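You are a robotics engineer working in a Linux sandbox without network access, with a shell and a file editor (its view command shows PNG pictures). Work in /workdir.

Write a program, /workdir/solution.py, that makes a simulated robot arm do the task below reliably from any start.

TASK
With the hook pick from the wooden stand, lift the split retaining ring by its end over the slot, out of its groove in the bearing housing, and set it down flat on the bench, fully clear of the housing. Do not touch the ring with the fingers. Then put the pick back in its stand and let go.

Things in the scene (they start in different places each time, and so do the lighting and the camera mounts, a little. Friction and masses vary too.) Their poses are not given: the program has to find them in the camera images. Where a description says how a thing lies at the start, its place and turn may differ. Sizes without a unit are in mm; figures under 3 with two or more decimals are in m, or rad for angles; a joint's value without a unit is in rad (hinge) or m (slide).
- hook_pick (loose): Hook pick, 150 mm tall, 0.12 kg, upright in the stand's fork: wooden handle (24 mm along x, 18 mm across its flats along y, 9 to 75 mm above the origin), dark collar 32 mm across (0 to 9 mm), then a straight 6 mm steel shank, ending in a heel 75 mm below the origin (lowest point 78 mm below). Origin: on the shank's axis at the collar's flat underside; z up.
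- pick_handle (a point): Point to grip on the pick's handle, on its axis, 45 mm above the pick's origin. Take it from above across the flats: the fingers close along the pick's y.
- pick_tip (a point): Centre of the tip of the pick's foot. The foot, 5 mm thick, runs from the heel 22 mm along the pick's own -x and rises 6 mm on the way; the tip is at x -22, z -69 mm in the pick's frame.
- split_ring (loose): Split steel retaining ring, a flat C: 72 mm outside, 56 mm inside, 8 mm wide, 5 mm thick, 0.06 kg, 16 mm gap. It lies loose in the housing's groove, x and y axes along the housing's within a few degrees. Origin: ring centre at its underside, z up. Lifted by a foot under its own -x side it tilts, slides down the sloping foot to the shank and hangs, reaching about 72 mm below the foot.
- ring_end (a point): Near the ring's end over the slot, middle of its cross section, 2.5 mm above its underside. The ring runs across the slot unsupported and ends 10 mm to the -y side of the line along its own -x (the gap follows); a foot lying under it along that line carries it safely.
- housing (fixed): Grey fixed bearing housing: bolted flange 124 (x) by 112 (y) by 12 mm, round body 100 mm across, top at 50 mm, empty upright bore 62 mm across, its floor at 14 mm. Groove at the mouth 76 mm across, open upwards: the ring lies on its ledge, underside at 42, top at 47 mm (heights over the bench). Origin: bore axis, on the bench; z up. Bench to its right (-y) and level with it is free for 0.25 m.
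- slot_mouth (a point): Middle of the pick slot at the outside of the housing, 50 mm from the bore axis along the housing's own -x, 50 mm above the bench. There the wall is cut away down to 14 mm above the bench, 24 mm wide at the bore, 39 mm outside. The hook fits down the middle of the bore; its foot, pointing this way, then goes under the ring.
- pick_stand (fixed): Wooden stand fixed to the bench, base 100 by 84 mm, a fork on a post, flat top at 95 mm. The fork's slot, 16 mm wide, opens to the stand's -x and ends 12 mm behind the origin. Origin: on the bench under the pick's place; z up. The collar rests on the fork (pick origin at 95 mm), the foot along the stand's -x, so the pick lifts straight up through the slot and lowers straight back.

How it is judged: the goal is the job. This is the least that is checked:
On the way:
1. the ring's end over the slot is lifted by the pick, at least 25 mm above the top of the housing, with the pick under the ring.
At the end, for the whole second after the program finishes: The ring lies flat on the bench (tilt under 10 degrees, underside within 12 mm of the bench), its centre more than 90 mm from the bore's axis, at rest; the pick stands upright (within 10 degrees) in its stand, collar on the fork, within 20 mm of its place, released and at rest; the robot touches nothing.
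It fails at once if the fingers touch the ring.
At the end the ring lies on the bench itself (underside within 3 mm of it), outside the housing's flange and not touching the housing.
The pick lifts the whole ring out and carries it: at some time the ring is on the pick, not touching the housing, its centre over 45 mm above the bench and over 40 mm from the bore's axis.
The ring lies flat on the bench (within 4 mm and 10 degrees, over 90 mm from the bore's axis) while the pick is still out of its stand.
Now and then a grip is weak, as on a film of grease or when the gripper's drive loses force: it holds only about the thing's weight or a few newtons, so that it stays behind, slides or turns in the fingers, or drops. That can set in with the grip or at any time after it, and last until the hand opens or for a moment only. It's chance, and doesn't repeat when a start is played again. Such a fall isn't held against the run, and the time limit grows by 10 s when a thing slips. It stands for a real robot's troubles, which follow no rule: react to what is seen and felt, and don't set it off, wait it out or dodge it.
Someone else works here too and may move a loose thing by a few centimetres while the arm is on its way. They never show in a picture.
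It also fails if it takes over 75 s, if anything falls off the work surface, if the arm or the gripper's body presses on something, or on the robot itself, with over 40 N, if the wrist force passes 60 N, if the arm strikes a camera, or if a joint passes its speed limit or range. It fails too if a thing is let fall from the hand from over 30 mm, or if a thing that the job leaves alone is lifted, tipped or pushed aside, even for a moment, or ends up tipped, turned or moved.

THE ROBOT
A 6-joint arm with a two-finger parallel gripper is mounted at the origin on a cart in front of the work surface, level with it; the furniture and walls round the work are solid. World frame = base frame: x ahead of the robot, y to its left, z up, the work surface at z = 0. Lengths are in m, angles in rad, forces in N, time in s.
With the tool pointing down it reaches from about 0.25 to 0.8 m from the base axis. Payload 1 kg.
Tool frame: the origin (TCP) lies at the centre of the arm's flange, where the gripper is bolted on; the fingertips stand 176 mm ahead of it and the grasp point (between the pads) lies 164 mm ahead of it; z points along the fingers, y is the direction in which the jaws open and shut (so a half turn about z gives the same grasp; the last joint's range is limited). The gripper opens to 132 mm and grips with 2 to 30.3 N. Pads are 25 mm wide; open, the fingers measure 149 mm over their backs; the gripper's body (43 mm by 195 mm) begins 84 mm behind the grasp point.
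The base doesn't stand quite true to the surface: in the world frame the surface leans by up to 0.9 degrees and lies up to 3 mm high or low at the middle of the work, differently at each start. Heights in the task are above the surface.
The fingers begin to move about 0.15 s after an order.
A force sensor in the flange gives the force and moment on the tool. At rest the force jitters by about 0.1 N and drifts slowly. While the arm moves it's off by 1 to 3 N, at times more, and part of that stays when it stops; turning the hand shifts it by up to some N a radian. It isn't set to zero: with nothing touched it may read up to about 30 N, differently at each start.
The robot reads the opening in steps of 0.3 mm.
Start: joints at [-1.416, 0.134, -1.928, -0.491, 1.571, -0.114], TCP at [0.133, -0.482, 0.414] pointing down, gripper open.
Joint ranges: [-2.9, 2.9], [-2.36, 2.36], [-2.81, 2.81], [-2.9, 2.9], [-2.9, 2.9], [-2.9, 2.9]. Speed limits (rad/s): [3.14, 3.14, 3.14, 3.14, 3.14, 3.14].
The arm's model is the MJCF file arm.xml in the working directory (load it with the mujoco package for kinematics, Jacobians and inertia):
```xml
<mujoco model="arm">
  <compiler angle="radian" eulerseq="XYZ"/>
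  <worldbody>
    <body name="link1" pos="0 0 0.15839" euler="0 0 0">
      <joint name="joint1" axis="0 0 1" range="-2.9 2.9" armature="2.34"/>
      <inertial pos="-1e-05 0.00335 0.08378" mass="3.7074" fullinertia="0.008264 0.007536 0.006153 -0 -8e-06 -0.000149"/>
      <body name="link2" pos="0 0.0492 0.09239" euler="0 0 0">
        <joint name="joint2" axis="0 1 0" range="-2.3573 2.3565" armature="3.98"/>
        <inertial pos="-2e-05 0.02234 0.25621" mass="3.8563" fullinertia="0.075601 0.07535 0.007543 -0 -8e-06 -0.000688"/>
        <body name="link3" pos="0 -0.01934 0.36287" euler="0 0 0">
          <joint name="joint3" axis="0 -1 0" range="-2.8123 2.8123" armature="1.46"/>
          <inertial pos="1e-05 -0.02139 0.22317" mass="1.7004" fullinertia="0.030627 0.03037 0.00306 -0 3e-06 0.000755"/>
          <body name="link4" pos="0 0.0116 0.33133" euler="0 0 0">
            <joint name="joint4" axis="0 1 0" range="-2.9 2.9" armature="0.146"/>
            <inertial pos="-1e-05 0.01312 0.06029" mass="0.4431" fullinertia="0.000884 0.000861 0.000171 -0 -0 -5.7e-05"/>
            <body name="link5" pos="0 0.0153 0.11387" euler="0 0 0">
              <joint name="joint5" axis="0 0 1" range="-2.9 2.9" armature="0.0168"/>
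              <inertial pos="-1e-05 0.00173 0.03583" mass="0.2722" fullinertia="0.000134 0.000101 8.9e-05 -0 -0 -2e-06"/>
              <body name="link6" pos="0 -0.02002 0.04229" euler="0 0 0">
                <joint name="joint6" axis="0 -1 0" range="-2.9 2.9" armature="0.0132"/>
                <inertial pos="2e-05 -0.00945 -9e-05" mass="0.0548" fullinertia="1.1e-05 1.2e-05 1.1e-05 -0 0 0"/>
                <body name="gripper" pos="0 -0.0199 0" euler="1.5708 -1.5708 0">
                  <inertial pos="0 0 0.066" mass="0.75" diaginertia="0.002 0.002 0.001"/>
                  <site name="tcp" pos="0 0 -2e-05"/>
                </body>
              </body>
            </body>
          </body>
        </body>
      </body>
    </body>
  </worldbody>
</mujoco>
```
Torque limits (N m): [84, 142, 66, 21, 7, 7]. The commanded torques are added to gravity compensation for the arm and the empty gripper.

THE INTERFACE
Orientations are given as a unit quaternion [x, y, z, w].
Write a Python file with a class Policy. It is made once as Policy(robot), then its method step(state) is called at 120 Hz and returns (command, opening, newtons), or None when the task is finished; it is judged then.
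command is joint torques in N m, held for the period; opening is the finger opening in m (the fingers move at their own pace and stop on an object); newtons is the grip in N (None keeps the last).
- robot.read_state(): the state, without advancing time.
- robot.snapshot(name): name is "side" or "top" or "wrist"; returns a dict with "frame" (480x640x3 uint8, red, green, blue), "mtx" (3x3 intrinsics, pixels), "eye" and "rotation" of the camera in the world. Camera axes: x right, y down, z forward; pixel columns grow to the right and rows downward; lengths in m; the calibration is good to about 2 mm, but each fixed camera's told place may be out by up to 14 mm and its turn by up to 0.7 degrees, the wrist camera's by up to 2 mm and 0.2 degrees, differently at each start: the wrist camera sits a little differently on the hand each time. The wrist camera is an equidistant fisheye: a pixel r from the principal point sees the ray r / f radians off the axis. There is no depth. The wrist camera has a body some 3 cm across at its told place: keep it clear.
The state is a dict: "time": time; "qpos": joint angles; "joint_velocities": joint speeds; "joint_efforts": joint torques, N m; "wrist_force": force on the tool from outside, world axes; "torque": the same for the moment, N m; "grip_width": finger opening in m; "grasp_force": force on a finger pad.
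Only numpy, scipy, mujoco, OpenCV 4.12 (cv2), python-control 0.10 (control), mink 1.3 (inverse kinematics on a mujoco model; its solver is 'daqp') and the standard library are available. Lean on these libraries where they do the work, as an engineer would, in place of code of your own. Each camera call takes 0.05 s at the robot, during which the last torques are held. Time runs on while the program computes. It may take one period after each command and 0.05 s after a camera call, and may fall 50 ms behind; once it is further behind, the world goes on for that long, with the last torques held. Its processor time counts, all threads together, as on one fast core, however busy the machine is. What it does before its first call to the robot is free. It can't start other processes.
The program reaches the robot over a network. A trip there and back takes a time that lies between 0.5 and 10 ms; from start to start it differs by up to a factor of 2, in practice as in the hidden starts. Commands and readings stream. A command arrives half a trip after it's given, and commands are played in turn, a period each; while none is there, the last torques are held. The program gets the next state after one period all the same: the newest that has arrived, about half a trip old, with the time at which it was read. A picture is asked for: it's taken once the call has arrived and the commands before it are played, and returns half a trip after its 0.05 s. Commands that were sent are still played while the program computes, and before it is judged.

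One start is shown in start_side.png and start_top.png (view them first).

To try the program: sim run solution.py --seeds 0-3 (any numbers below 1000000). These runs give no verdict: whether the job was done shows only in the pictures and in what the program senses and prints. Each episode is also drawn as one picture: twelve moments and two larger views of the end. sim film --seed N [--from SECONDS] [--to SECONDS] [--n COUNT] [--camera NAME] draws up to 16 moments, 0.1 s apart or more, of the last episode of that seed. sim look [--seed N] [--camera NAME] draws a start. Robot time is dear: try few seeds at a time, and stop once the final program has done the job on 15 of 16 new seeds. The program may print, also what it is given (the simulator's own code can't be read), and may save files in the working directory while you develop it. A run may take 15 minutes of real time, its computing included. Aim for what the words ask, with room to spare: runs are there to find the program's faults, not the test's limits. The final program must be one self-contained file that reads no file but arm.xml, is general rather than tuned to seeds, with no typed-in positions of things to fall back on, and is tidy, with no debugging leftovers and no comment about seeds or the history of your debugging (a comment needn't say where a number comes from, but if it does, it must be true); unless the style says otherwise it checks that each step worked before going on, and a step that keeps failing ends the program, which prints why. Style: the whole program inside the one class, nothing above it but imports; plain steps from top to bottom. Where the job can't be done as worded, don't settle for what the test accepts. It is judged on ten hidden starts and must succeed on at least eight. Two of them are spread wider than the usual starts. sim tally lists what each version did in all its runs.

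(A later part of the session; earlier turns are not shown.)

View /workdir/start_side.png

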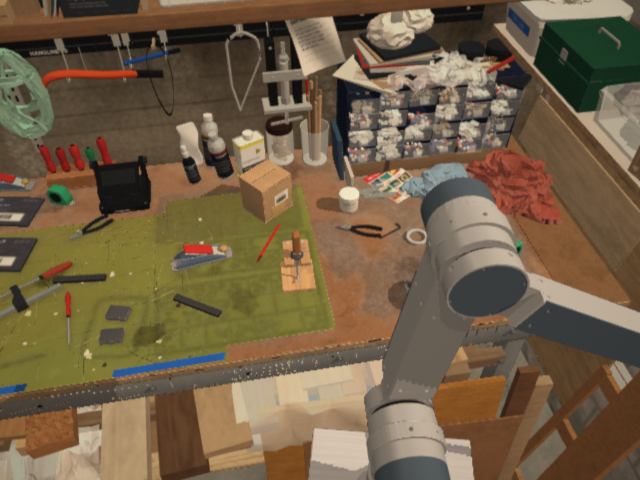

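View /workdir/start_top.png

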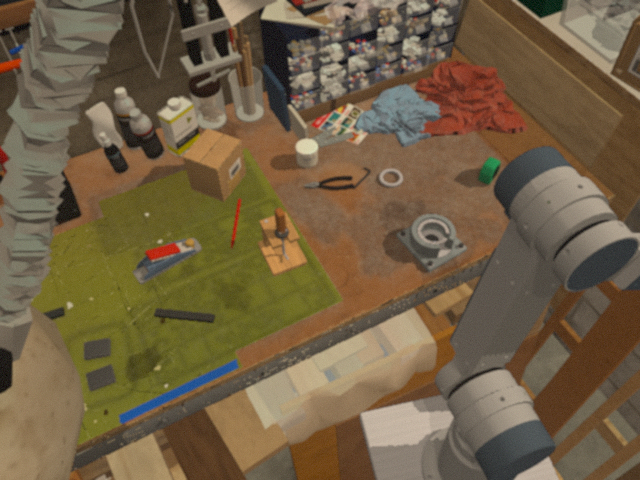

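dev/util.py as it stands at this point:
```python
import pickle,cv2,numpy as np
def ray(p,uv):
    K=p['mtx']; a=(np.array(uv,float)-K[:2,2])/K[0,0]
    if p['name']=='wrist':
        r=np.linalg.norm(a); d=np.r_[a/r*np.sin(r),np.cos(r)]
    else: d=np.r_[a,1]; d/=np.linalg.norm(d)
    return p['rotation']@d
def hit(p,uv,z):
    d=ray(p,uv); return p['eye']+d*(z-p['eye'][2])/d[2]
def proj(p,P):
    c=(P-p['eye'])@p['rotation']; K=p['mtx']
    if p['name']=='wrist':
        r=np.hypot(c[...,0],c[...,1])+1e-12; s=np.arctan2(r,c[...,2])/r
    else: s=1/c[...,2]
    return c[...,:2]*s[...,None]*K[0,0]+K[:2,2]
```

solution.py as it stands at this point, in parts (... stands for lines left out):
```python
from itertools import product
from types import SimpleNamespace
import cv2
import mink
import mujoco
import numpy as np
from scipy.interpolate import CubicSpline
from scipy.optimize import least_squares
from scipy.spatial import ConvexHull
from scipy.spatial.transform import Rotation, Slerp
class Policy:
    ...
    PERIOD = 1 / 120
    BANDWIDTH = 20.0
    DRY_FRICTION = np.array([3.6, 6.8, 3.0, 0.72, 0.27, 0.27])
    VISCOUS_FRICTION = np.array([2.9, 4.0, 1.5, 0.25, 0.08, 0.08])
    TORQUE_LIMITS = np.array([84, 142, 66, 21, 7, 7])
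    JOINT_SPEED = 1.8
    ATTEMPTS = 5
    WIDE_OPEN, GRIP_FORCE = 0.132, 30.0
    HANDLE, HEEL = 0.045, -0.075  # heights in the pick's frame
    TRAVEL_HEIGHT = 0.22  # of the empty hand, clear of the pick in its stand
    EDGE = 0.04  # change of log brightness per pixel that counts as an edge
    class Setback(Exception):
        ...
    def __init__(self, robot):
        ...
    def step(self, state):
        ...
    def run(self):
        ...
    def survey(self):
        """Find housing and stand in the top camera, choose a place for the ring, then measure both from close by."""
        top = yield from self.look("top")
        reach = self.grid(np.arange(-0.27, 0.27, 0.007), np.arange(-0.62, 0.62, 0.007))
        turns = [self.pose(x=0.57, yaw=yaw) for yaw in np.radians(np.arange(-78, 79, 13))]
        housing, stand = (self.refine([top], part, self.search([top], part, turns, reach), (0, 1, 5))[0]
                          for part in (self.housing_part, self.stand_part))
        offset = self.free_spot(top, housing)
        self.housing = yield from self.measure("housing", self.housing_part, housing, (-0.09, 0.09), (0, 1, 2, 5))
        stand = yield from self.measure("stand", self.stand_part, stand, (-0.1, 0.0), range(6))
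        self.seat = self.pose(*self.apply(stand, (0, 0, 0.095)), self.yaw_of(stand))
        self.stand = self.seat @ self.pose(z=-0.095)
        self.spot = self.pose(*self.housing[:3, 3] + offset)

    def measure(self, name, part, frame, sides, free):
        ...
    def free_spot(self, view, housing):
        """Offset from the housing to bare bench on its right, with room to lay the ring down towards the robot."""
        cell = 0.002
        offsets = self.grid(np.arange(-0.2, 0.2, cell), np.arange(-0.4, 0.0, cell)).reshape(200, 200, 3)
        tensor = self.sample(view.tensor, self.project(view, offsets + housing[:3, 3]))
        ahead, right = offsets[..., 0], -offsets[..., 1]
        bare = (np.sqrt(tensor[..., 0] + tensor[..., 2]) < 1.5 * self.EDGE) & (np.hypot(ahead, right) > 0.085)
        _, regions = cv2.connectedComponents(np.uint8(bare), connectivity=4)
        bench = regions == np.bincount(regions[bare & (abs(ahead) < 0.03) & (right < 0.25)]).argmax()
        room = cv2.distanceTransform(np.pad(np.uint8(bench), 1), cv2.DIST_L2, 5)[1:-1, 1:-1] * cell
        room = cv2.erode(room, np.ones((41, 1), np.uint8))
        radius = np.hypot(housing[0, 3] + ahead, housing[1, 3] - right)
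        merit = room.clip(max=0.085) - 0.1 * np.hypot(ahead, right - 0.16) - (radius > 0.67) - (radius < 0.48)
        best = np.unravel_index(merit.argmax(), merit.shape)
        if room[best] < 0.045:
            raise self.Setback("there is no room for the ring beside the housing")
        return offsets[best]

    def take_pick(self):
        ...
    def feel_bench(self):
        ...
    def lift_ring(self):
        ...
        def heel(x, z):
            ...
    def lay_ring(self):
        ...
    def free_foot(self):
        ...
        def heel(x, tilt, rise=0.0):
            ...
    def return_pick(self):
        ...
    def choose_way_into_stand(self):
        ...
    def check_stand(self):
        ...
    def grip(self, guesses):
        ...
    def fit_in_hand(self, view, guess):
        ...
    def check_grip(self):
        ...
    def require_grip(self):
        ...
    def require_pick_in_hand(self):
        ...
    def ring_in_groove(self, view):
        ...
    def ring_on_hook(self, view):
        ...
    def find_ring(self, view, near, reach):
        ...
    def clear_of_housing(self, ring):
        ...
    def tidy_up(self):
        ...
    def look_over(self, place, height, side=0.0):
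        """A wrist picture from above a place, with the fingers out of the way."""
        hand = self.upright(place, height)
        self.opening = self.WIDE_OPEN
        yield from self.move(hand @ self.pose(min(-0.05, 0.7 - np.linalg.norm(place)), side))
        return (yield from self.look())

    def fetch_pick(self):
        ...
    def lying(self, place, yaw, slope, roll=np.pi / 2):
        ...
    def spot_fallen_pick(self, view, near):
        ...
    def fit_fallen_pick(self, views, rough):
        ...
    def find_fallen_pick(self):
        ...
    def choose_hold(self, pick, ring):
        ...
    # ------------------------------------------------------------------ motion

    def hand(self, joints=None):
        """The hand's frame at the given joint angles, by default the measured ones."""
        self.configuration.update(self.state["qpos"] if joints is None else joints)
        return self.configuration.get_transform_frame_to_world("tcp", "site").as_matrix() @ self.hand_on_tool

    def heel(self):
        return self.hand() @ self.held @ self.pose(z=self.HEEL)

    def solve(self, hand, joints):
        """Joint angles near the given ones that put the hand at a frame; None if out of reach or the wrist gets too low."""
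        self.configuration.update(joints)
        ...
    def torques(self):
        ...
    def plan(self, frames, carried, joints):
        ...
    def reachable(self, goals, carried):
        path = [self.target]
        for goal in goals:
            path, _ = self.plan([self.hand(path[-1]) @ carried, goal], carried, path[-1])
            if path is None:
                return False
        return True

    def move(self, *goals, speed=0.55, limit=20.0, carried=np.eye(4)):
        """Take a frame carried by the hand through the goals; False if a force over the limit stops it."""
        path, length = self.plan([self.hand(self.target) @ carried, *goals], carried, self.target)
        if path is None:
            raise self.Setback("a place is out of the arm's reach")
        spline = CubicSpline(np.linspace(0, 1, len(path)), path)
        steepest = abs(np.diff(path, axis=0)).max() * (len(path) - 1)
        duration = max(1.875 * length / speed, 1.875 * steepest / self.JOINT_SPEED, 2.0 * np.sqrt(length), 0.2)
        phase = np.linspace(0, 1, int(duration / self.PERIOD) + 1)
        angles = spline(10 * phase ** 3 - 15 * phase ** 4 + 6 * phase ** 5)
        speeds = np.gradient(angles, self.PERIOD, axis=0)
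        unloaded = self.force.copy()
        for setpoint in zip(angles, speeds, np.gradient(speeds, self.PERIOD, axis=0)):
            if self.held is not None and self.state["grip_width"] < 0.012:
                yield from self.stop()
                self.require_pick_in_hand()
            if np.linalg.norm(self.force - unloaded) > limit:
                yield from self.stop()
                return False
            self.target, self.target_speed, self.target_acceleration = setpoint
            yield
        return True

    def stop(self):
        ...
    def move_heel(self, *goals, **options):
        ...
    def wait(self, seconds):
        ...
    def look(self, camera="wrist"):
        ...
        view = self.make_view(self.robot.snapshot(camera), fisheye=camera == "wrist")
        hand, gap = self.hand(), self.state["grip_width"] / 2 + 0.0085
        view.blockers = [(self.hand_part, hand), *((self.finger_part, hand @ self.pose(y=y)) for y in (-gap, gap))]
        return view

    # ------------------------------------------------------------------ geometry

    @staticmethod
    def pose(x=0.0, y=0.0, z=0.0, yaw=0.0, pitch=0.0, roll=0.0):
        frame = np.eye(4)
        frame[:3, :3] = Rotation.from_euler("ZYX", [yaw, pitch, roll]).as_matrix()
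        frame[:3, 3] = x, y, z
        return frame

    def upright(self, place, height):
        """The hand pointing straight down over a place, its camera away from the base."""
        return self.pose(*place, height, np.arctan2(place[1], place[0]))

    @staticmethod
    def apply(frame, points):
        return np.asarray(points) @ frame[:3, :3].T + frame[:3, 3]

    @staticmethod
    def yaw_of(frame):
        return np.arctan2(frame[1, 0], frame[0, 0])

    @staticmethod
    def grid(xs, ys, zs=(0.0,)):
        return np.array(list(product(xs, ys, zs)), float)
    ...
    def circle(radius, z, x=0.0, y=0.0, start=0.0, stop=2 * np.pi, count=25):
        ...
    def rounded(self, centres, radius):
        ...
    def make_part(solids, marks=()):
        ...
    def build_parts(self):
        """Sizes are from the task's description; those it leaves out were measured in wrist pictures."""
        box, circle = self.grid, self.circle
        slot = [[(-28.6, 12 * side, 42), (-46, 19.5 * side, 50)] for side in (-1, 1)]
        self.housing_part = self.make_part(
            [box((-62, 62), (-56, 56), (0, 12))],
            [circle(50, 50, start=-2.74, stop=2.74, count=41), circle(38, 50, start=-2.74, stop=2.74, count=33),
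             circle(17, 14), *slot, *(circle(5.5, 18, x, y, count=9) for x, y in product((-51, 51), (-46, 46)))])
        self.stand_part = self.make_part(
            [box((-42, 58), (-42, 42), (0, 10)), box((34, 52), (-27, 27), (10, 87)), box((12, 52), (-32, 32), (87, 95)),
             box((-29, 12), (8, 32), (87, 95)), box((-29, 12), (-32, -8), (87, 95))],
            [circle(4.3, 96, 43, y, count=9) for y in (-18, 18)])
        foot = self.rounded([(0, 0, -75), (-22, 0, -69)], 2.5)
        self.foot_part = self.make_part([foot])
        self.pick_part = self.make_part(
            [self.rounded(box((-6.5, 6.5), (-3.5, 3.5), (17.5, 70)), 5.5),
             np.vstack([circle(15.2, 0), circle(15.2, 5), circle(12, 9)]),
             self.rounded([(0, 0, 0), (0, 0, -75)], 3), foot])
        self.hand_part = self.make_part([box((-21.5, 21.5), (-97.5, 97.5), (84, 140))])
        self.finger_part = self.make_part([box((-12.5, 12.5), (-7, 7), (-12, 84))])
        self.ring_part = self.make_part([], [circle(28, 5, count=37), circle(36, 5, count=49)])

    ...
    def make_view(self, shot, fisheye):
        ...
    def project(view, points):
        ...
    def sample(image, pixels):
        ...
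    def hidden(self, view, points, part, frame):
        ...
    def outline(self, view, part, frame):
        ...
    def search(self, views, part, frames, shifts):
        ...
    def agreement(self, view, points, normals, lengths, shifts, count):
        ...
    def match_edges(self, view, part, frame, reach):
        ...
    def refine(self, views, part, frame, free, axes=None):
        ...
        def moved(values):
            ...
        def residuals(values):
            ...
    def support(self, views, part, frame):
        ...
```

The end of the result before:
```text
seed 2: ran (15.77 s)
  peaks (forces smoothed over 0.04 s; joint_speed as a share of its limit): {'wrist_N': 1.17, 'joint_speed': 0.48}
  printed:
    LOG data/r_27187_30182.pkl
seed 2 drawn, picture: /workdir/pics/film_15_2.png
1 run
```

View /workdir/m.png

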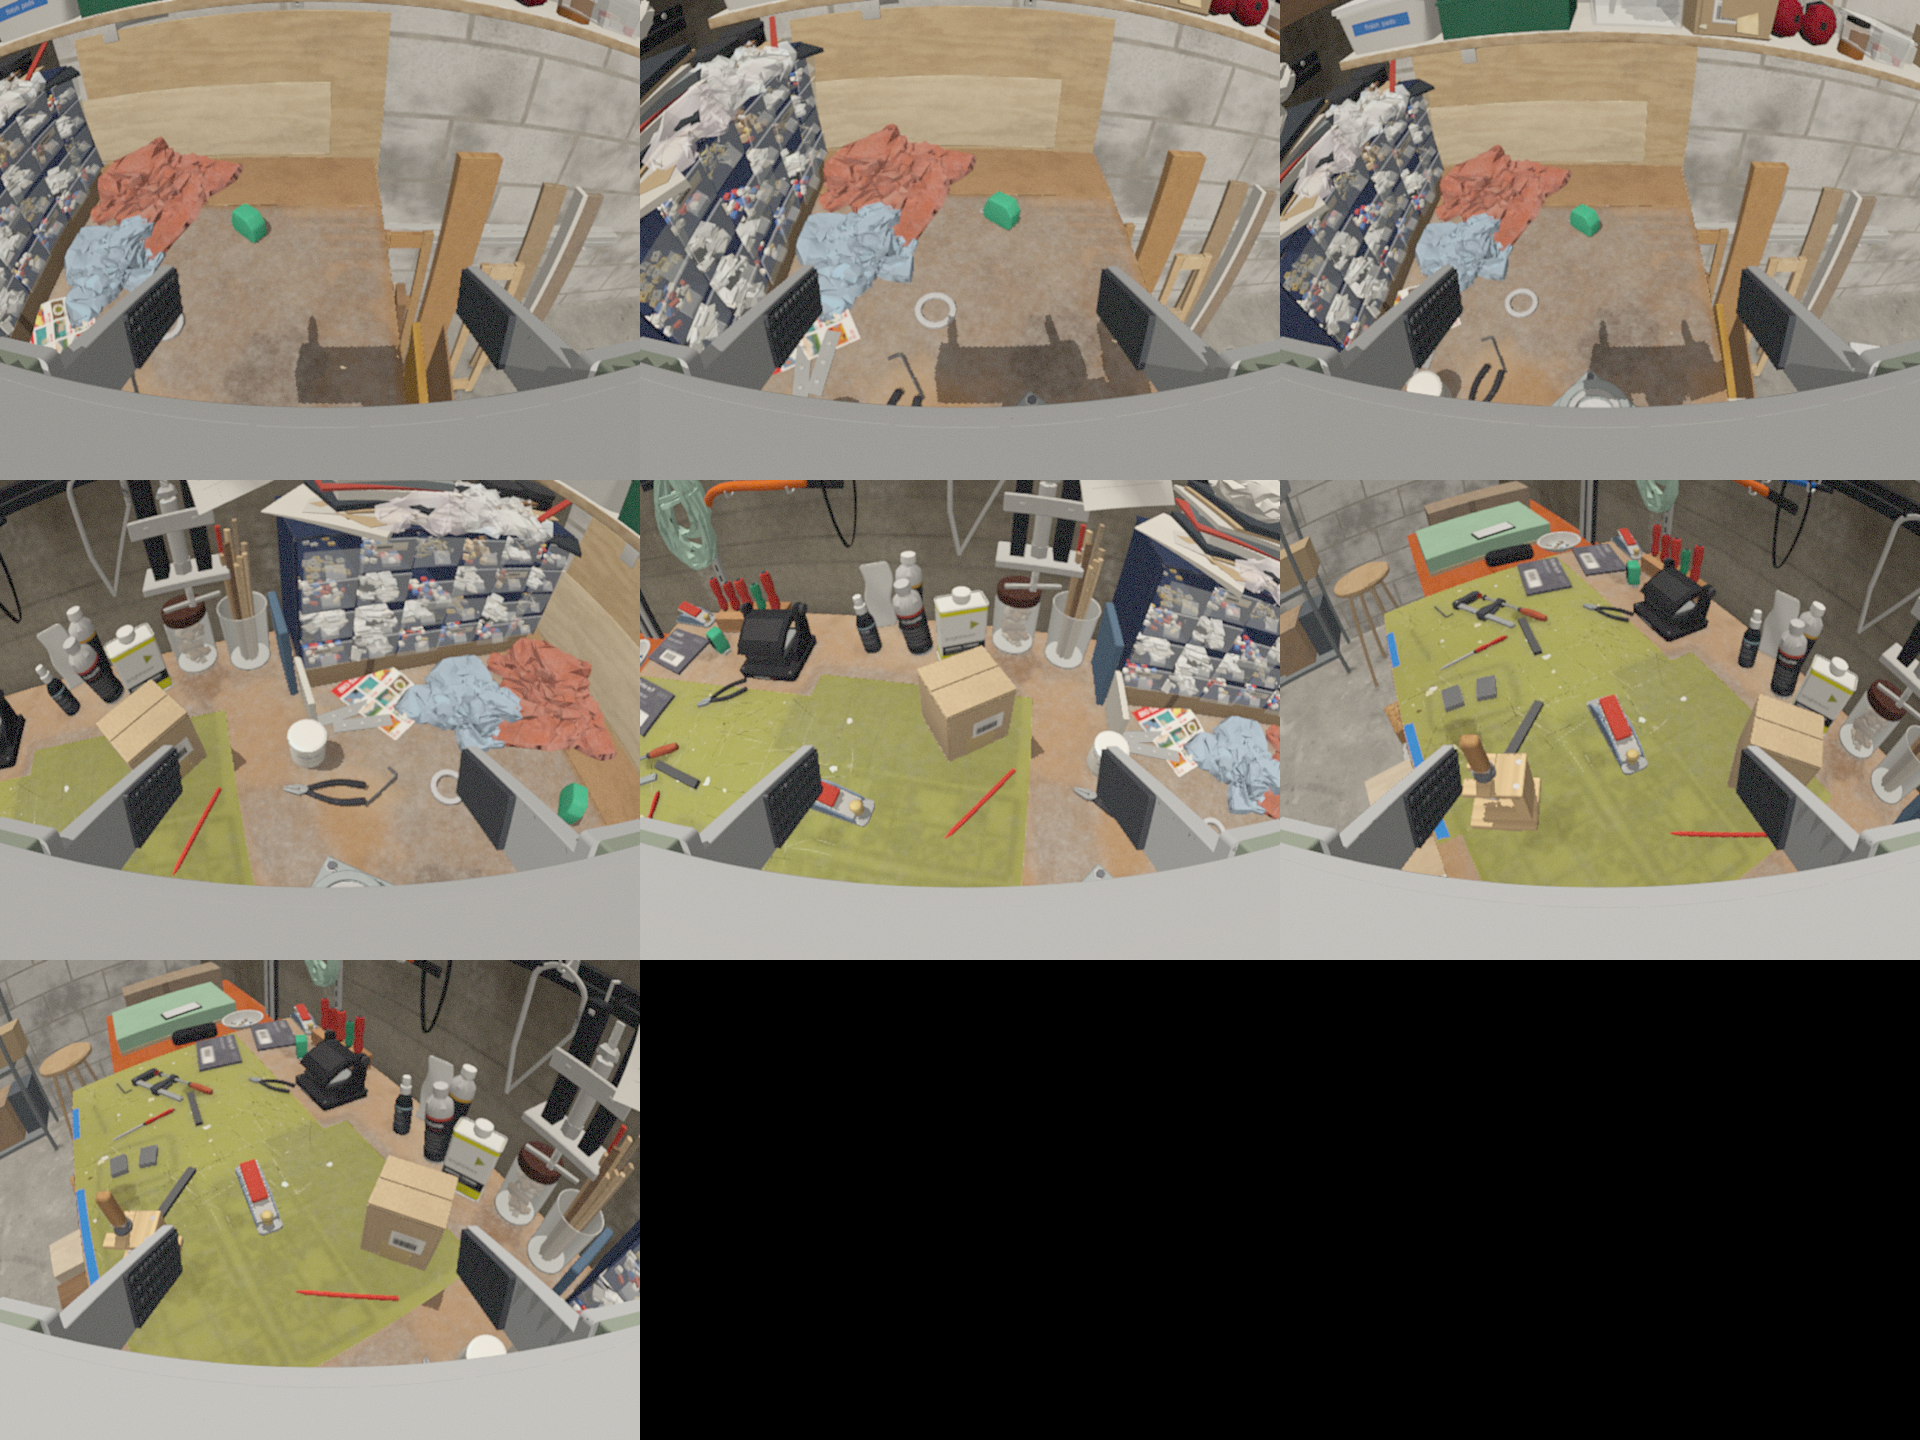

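```bash
cd /workdir; cat > dev/t9.py <<'E'
import sys; sys.path.insert(0,'dev')
from util import ray,hit,proj
exec(open('dev/ld.py').read())
from scipy.optimize import least_squares
P=[dict(p,name='wrist',rotation=Rotation.from_quat(p['rotation']).as_matrix()) for p in load('room')[1][1:]]
sift=cv2.SIFT_create(4000,contrastThreshold=.01); K=[sift.detectAndCompute(p['frame'],None) for p in P[:3]]
for a,b in ((0,2),(1,2)):
  for m,n in cv2.BFMatcher().knnMatch(K[a][1],K[b][1],2):
    u,w=K[a][0][m.queryIdx].pt,K[b][0][m.trainIdx].pt
    if m.distance<.75*n.distance and w[1]<75:
        r=least_squares(lambda X:np.r_[proj(P[a],X)-u,proj(P[b],X)-w],[.6,-.5,.4])
        if r.cost<.5: print(np.round(w),r.x,'out',round(r.x[1]-.27*r.x[0],3))
# shelf edge as a horizontal line through its lower-edge pixels
im=np.vstack([cv2.resize(p['frame'][:90,:,::-1],None,fx=3,fy=3,interpolation=cv2.INTER_CUBIC) for p in P[:3]])
for (c,z),col in zip(((-.55,.388),(-.6,.36),(-.63,.34)),((0,0,255),(0,255,0),(255,0,0))):
  x=np.linspace(.1,1.2,60)
  for i in range(3):
    for u in proj(P[i],np.c_[x,c+.27*x,z+0*x]):
        if 0<u[1]<90: cv2.circle(im,(int(u[0]*3),int(u[1]*3+270*i)),2,col,-1)
cv2.imwrite('m.png',im)
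E
python dev/t9.py
```

View /workdir/m.png

```text
[92. 26.] [ 1.107 -0.29   0.435] out -0.589
[90. 62.] [ 1.128 -0.278  0.365] out -0.583
[99. 32.] [ 1.113 -0.308  0.418] out -0.609
[159.  39.] [ 0.992 -0.341  0.38 ] out -0.609
[166.  71.] [ 1.148 -0.528  0.232] out -0.838
[166.  71.] [ 1.148 -0.528  0.232] out -0.838
[211.  73.] [ 1.039 -0.567  0.211] out -0.847
[221.  65.] [ 1.002 -0.562  0.234] out -0.833
[225.  75.] [ 0.998 -0.566  0.205] out -0.835
[257.  61.] [ 0.921 -0.598  0.232] out -0.847
[264.  61.] [ 0.898 -0.591  0.235] out -0.834
[268.  69.] [ 0.878 -0.566  0.227] out -0.803
[270.  73.] [ 0.896 -0.617  0.194] out -0.859
[276.  69.] [ 0.865 -0.582  0.22 ] out -0.816
[281.  73.] [ 0.866 -0.614  0.197] out -0.848
[281.  73.] [ 0.868 -0.619  0.195] out -0.853
[296.  62.] [ 0.823 -0.608  0.233] out -0.83
[296.  62.] [ 0.823 -0.608  0.233] out -0.83
[303.  61.] [ 0.809 -0.617  0.234] out -0.835
[303.  61.] [ 0.809 -0.617  0.234] out -0.835
[327.  70.] [ 0.75  -0.623  0.213] out -0.825
[344.  60.] [ 0.71  -0.624  0.242] out -0.816
[350.  71.] [ 0.697 -0.631  0.212] out -0.819
[364.  58.] [ 0.667 -0.656  0.243] out -0.836
[364.  58.] [ 0.667 -0.656  0.243] out -0.836
[413.  71.] [ 0.548 -0.692  0.213] out -0.84
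[419.  65.] [ 0.536 -0.702  0.227] out -0.846
[427.  70.] [ 0.514 -0.741  0.204] out -0.879
[449.  67.] [ 0.459 -0.746  0.222] out -0.87
[476.  70.] [ 0.387 -0.742  0.229] out -0.847
[496.  75.] [ 0.326 -0.783  0.217] out -0.871
[503.  53.] [ 0.388 -0.475  0.367] out -0.58
[519.  55.] [ 0.353 -0.492  0.366] out -0.587
[552.  63.] [ 0.28  -0.508  0.365] out -0.583
[559.  65.] [ 0.265 -0.501  0.368] out -0.573
[585.  57.] [ 0.179 -0.593  0.379] out -0.641
[585.  71.] [ 0.198 -0.528  0.365] out -0.582
[586.  62.] [ 0.192 -0.551  0.379] out -0.603
[598.  52.] [ 0.139 -0.618  0.395] out -0.656
[604.  54.] [ 0.116 -0.633  0.394] out -0.664
[604.  73.] [ 0.147 -0.54   0.371] out -0.58
[610.  58.] [ 0.095 -0.635  0.39 ] out -0.66
[38. 67.] [ 1.252 -0.236  0.386] out -0.574
[62. 67.] [ 1.203 -0.263  0.367] out -0.588
[69. 67.] [ 1.185 -0.267  0.366] out -0.587
[82. 65.] [ 1.149 -0.275  0.364] out -0.585
[212.  64.] [ 1.031 -0.566  0.233] out -0.844
[221.  65.] [ 1.006 -0.569  0.232] out -0.84
[221.  65.] [ 1.006 -0.569  0.232] out -0.84
[243.  64.] [ 0.954 -0.589  0.229] out -0.847
[257.  61.] [ 0.909 -0.574  0.241] out -0.819
[263.  68.] [ 0.901 -0.587  0.22 ] out -0.831
[264.  61.] [ 0.905 -0.606  0.23 ] out -0.85
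[268.  69.] [ 0.895 -0.602  0.213] out -0.844
[276.  69.] [ 0.883 -0.624  0.204] out -0.862
[276.  69.] [ 0.863 -0.578  0.221] out -0.811
[296.  62.] [ 0.824 -0.61   0.232] out -0.833
[302.  69.] [ 0.813 -0.624  0.208] out -0.844
[303.  61.] [ 0.809 -0.616  0.233] out -0.834
[331.  62.] [ 0.745 -0.636  0.231] out -0.837
[344.  60.] [ 0.716 -0.651  0.233] out -0.844
[398.  57.] [ 0.589 -0.683  0.249] out -0.842
[398.  64.] [ 0.587 -0.666  0.235] out -0.824
[413.  71.] [ 0.548 -0.688  0.214] out -0.836
[414.  66.] [ 0.549 -0.7    0.226] out -0.848
[419.  65.] [ 0.535 -0.709  0.224] out -0.853
[427.  70.] [ 0.514 -0.725  0.209] out -0.864
[447.  68.] [ 0.463 -0.745  0.219] out -0.87
[457.  68.] [ 0.436 -0.757  0.22 ] out -0.874
[476.  70.] [ 0.382 -0.769  0.221] out -0.872
[488.  68.] [ 0.351 -0.772  0.234] out -0.867
[489.  72.] [ 0.345 -0.78   0.221] out -0.873
[493.  65.] [ 0.338 -0.78   0.244] out -0.871
[496.  75.] [ 0.327 -0.775  0.219] out -0.863
[496.  42.] [ 0.395 -0.526  0.373] out -0.632
```

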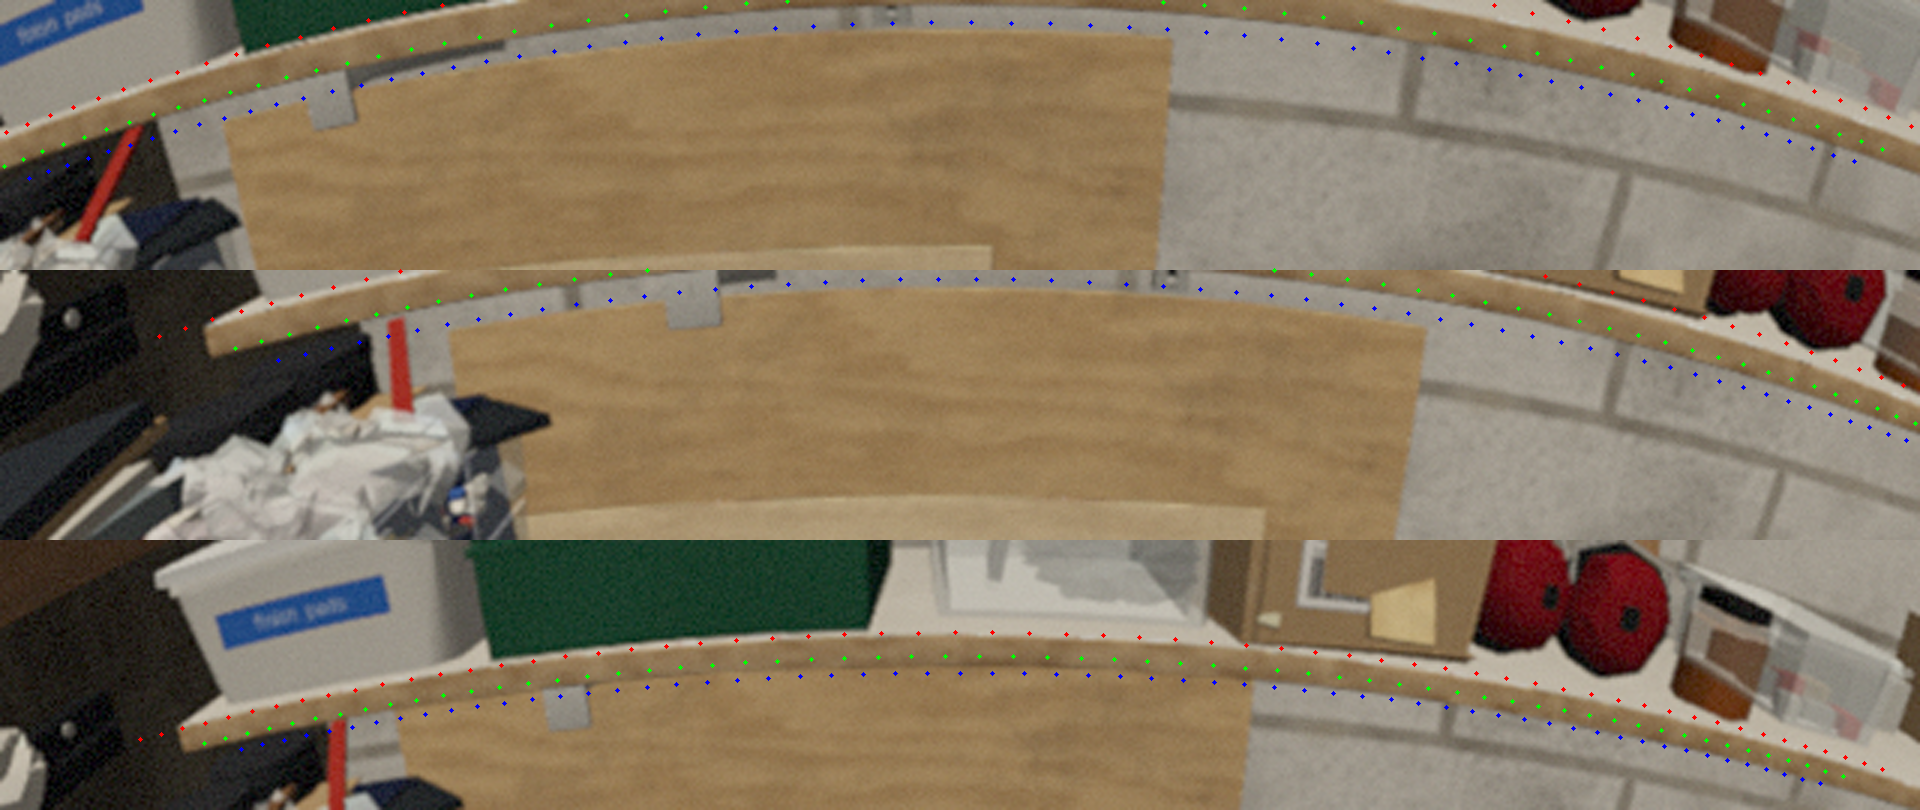

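```bash
cd /workdir; cat > edit.py <<'E'
s=open('/workdir/solution.py').read()
def rep(a,b):
    global s
    assert s.count(a)==1,(a,s.count(a)); s=s.replace(a,b)
def between(a,b,new):
    global s
    i=s.index(a); j=s.index(b,i); s=s[:i]+new+s[j:]
def save(): open('/workdir/solution.py','w').write(s)
E
mv edit.py dev/; python - <<'E'
exec(open('dev/edit.py').read())
rep('''    def heel(self):''','''    @staticmethod
    def shelf_clearance(x, y):
        """Distance in plan from the front of the wall shelf that overhangs the bench's right end at wrist height."""
        return (y - 0.27 * x + 0.58) / np.hypot(1, 0.27)

    def heel(self):''')
rep("        merit = room.clip(max=0.085) - 0.1 * np.hypot(ahead, right - 0.16) - (radius > 0.67) - (radius < 0.48)\n",
"""        usable = (radius > 0.48) & (radius < 0.67) & (self.shelf_clearance(x, y) > 0.165)
        merit = np.where(usable, room.clip(max=0.075) - 0.1 * np.hypot(ahead, right - 0.15), -1)
""")
rep("        radius = np.hypot(housing[0, 3] + ahead, housing[1, 3] - right)\n","        x, y = housing[0, 3] + ahead, housing[1, 3] - right\n        radius = np.hypot(x, y)\n")
rep("if room[best] < 0.045:","if not usable[best] or room[best] < 0.045:")
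rep("(-0.09, 0.09), (0, 1, 2, 5))","(-0.06, 0.1), (0, 1, 2, 5))")
rep('''            if path is None:
                return False
        return True
''','''            if path is None:
                return False
            for joints in path[1:]:
                corners = self.apply(self.hand(joints), self.grid((-0.022, 0.08), (-0.1, 0.1), (0.16,)))
                links = self.configuration.data.xpos[4:]
                if self.shelf_clearance(*corners.T[:2]).min() < 0.0 or self.shelf_clearance(*links.T[:2]).min() < 0.08:
                    return False
        return True
''')
rep('''        hand = self.upright(place, height)
        self.opening = self.WIDE_OPEN
        yield from self.move(hand @ self.pose(min(-0.05, 0.7 - np.linalg.norm(place)), side))
''','''        x, y, _ = self.apply(self.upright(place, height), (min(-0.05, 0.7 - np.linalg.norm(place)), 0, 0))
        y += max(0.0, 0.15 + abs(side) - self.shelf_clearance(x, y))
        self.opening = self.WIDE_OPEN
        yield from self.move(self.upright((x, y), height) @ self.pose(y=side))
''')
rep('''            [self.rounded(box((-6.5, 6.5), (-3.5, 3.5), (17.5, 70)), 5.5),
             np.vstack([circle(15.2, 0), circle(15.2, 5), circle(12, 9)]),''','''            [self.rounded(box((-7, 7), (-4, 4), (14, 70)), 5), box((-12, 12), (-9, 9), (14.5, 16)),
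             np.vstack([circle(12, 0), circle(15.2, 1.5), circle(15.2, 5.5), circle(10, 9)]),''')
save()
E
cat > dev/t10.py <<'E'
exec(open('dev/ld.py').read())
def q(X,f):
    k=n=0
    for w in X: _,_,l,_,d,s=v.match_edges(w,v.pick_part,f,2); k+=l@(s*np.exp(-d**2)); n+=l.sum()
    return round(k/n,3)
l=load(7)[1]; X=[view(p) for p in l[17:19]]; f0=v.pose(.5488,.0514,.0316,*np.radians([-156.8,-23.1,111]))
R=[]
for dz in (-.006,0,.006):
  for da in (-.004,0,.004):
    f,s=v.refine(X,v.pick_part,v.pose(z=dz)@f0@v.pose(z=da),range(6)); print(dz,da,fmt(f),round(s,2),q(X,f)); R.append((q(X,f),f))
f=max(R,key=lambda r:r[0])[1]; h=np.linalg.inv(l[19]['hand'])@f; print(fmt(h),v.apply(h,(0,0,-.075)))
O=[draw(w,[(v.pick_part,f)],90,5) for w in X]
for i in (19,20,21,22):
    w=view(l[i]); g,s=v.refine([w],v.pick_part,l[i]['hand']@h,(0,1,2,4),l[i]['hand']); k=np.linalg.inv(l[i]['hand'])@g; print(i,fmt(k),v.apply(k,(0,0,-.075)),round(s,2),q([w],g),end=' | ')
    g,s=v.refine([w],v.pick_part,g,range(6)); k=np.linalg.inv(l[i]['hand'])@g; print(fmt(k),v.apply(k,(0,0,-.075)),round(s,2),q([w],g))
    if i==21:O.append(draw(w,[(v.pick_part,g)],225,2))
print(fmt(np.linalg.inv(load(7)[3]['seat'])@g@v.pose(z=-.075)))
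for s,i in ((2,10),(3,11),(4,22),(5,21),(2,7),(3,7),(4,7),(5,7)): p=load(s)[1][i]; g,su=v.refine([view(p)],v.pick_part,p['fits'][0][1],(0,1,2,4),p['hand']); print(fmt(np.linalg.inv(p['hand'])@g),fmt(np.linalg.inv(p['hand'])@p['fits'][0][1]),round(su,2))
tile(O,3,'m.png')
E
python dev/t10.py
cat > dev/mc.py <<'E'
exec(open('dev/ld.py').read())
class R:
    def read_state(s): return dict(qpos=np.array([0,.3,-1.6,-.4,1.57,0]),wrist_force=np.zeros(3))
from multiprocessing import Pool
def one(i):
    p=Policy(R()); r=np.random.default_rng(i)
    p.housing=p.pose(r.uniform(.48,.7),r.uniform(-.07,.11),0,r.uniform(-.7,.5)); p.seat=p.pose(r.uniform(.4,.65),r.uniform(.25,.45),.095,r.uniform(-.35,.25)); p.stand=p.seat@p.pose(z=-.095); p.spot=p.pose(.58,-.15,0)
    while True:
        a=r.uniform(); c=a*p.seat[:2,3]+(1-a)*p.spot[:2,3]; yaw=r.uniform(-np.pi,np.pi); g=c+.13*np.array([np.cos(yaw),np.sin(yaw)])
        if min(np.linalg.norm(g-p.housing[:2,3]),np.linalg.norm(g-p.stand[:2,3]))>.11 and g[0]>.4: break
    pick=p.lying(g,yaw,.06,r.choice([0,np.pi,np.pi/2+.5,-np.pi/2-.5,np.pi/2-.5,-np.pi/2+.5]))
    mid=p.upright(g*min(1,.62/np.linalg.norm(g)),.24); p.target=p.plan([p.hand(p.target),mid],np.eye(4),p.target)[0][-1]
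    rel=round(np.degrees((yaw-np.arctan2(g[1],g[0])+np.pi)%(2*np.pi)-np.pi))
    try: h=p.choose_hold(pick,None)
    except p.Setback: return rel,round(np.linalg.norm(g),2),'nohold'
    p.held=np.linalg.inv(h)@pick; lean=round(np.degrees(np.arccos(h[2,2])))
    try: t,_=p.choose_way_into_stand()
    except p.Setback: return rel,round(np.linalg.norm(g),2),'noway',lean
    return rel,round(np.linalg.norm(g),2),'ok',lean,round(np.degrees(t))
with Pool(4) as P: Z=P.map(one,range(120))
from collections import Counter
print(Counter((z[2],z[3] if len(z)>3 else 0) for z in Z)); print([(z[0],float(z[1]))+z[2:] for z in sorted(Z) if z[2]!='ok']); print(Counter(z[4] for z in Z if z[2]=='ok'))
E
OMP_NUM_THREADS=1 python dev/mc.py
```

View /workdir/m.png

```text
-0.006 -0.004 [ 551.6   46.9   33.9 -155.5  -24.5  107.1] 0.86 0.609
-0.006 0 [ 549.1   50.9   31.4 -156.5  -23.4  110.4] 0.67 0.456
-0.006 0.004 [ 547.8   52.8   29.7 -154.9  -18.4  110.7] 0.62 0.405
0 -0.004 [ 551.6   46.9   33.9 -154.4  -21.4  106.7] 0.85 0.601
0 0 [ 549.2   50.7   31.6 -156.6  -23.6  110.4] 0.66 0.457
0 0.004 [ 547.6   53.3   29.7 -155.6  -19.9  111.2] 0.61 0.404
0.006 -0.004 [ 551.6   46.9   33.9 -155.4  -24.3  107.1] 0.86 0.609
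0.006 0 [ 550.    49.4   34.2 -157.6  -26.1  110.6] 0.66 0.458
0.006 0.004 [ 547.3   53.7   29.7 -155.8  -20.6  111. ] 0.59 0.395
[ 41.    0.3 -19.9 -76.6 -22.   58.1] [ 0.106  0.001 -0.057]
19 [ 41.3   0.5 -19.2 -76.4 -21.8  57.5] [ 0.106  0.001 -0.057] 0.66 0.416 | [ 41.4   0.4 -19.1 -75.  -23.7  56.9] [ 0.106  0.001 -0.057] 0.68 0.423
20 [ 41.3   0.7 -18.6 -75.9 -21.5  56. ] [ 0.105  0.001 -0.058] 0.6 0.477 | [ 41.8   0.7 -18.  -69.1 -30.3  53.4] [ 0.106  0.001 -0.057] 0.7 0.555
21 [ 40.8   0.7 -19.6 -76.3 -21.8  57.1] [ 0.106  0.001 -0.057] 0.66 0.464 | [ 40.3   0.7 -20.  -70.4 -30.9  55.7] [ 0.106  0.001 -0.056] 0.81 0.577
22 [ 41.5   0.4 -18.9 -76.1 -21.7  56.7] [ 0.106  0.001 -0.057] 0.67 0.474 | [ 42.1   0.4 -17.7 -71.6 -29.1  55.8] [ 0.107  0.001 -0.055] 0.71 0.517
[  1.6   5.7 -11.4  34.   -3.1   4.2]
[  0.5  -0.5 -44.4  -0.    0.2   0. ] [  0.1  -0.5 -44.1  -0.    0.5  -0. ] 0.89
[  1.1  -0.3 -44.4   0.   -0.8  -0. ] [  0.8  -0.3 -44.2   0.   -0.5  -0. ] 0.95
[  0.4  -0.3 -45.5   0.    0.5  -0. ] [  0.1  -0.3 -45.1   0.    0.9  -0. ] 0.9
[  0.4  -0.8 -44.4   0.    0.4   0. ] [  0.2  -0.8 -43.9   0.    0.8   0. ] 0.93
[  0.4  -0.5 -44.6  -0.    0.2   0. ] [  0.1  -0.6 -44.1   0.    0.7   0. ] 0.89
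[  1.1  -0.3 -44.3   0.   -0.8   0. ] [  0.8  -0.3 -43.6   0.   -0.2  -0. ] 0.9
[  0.4  -0.3 -45.8   0.    0.2  -0. ] [  0.1  -0.3 -45.4   0.    0.7  -0. ] 0.82
[  0.4  -0.8 -44.7   0.    0.3   0. ] [  0.2  -0.8 -43.9   0.    0.9   0. ] 0.9
Counter({('ok', 45): 59, ('ok', 33): 38, ('ok', 20): 16, ('noway', 20): 3, ('ok', 0): 2, ('noway', 0): 2})
[(-27, 0.77, 'noway', 0), (-10, 0.73, 'noway', 20), (4, 0.76, 'noway', 0), (14, 0.72, 'noway', 20), (14, 0.73, 'noway', 20)]
Counter({0: 74, 40: 23, -40: 15, 80: 3})
```

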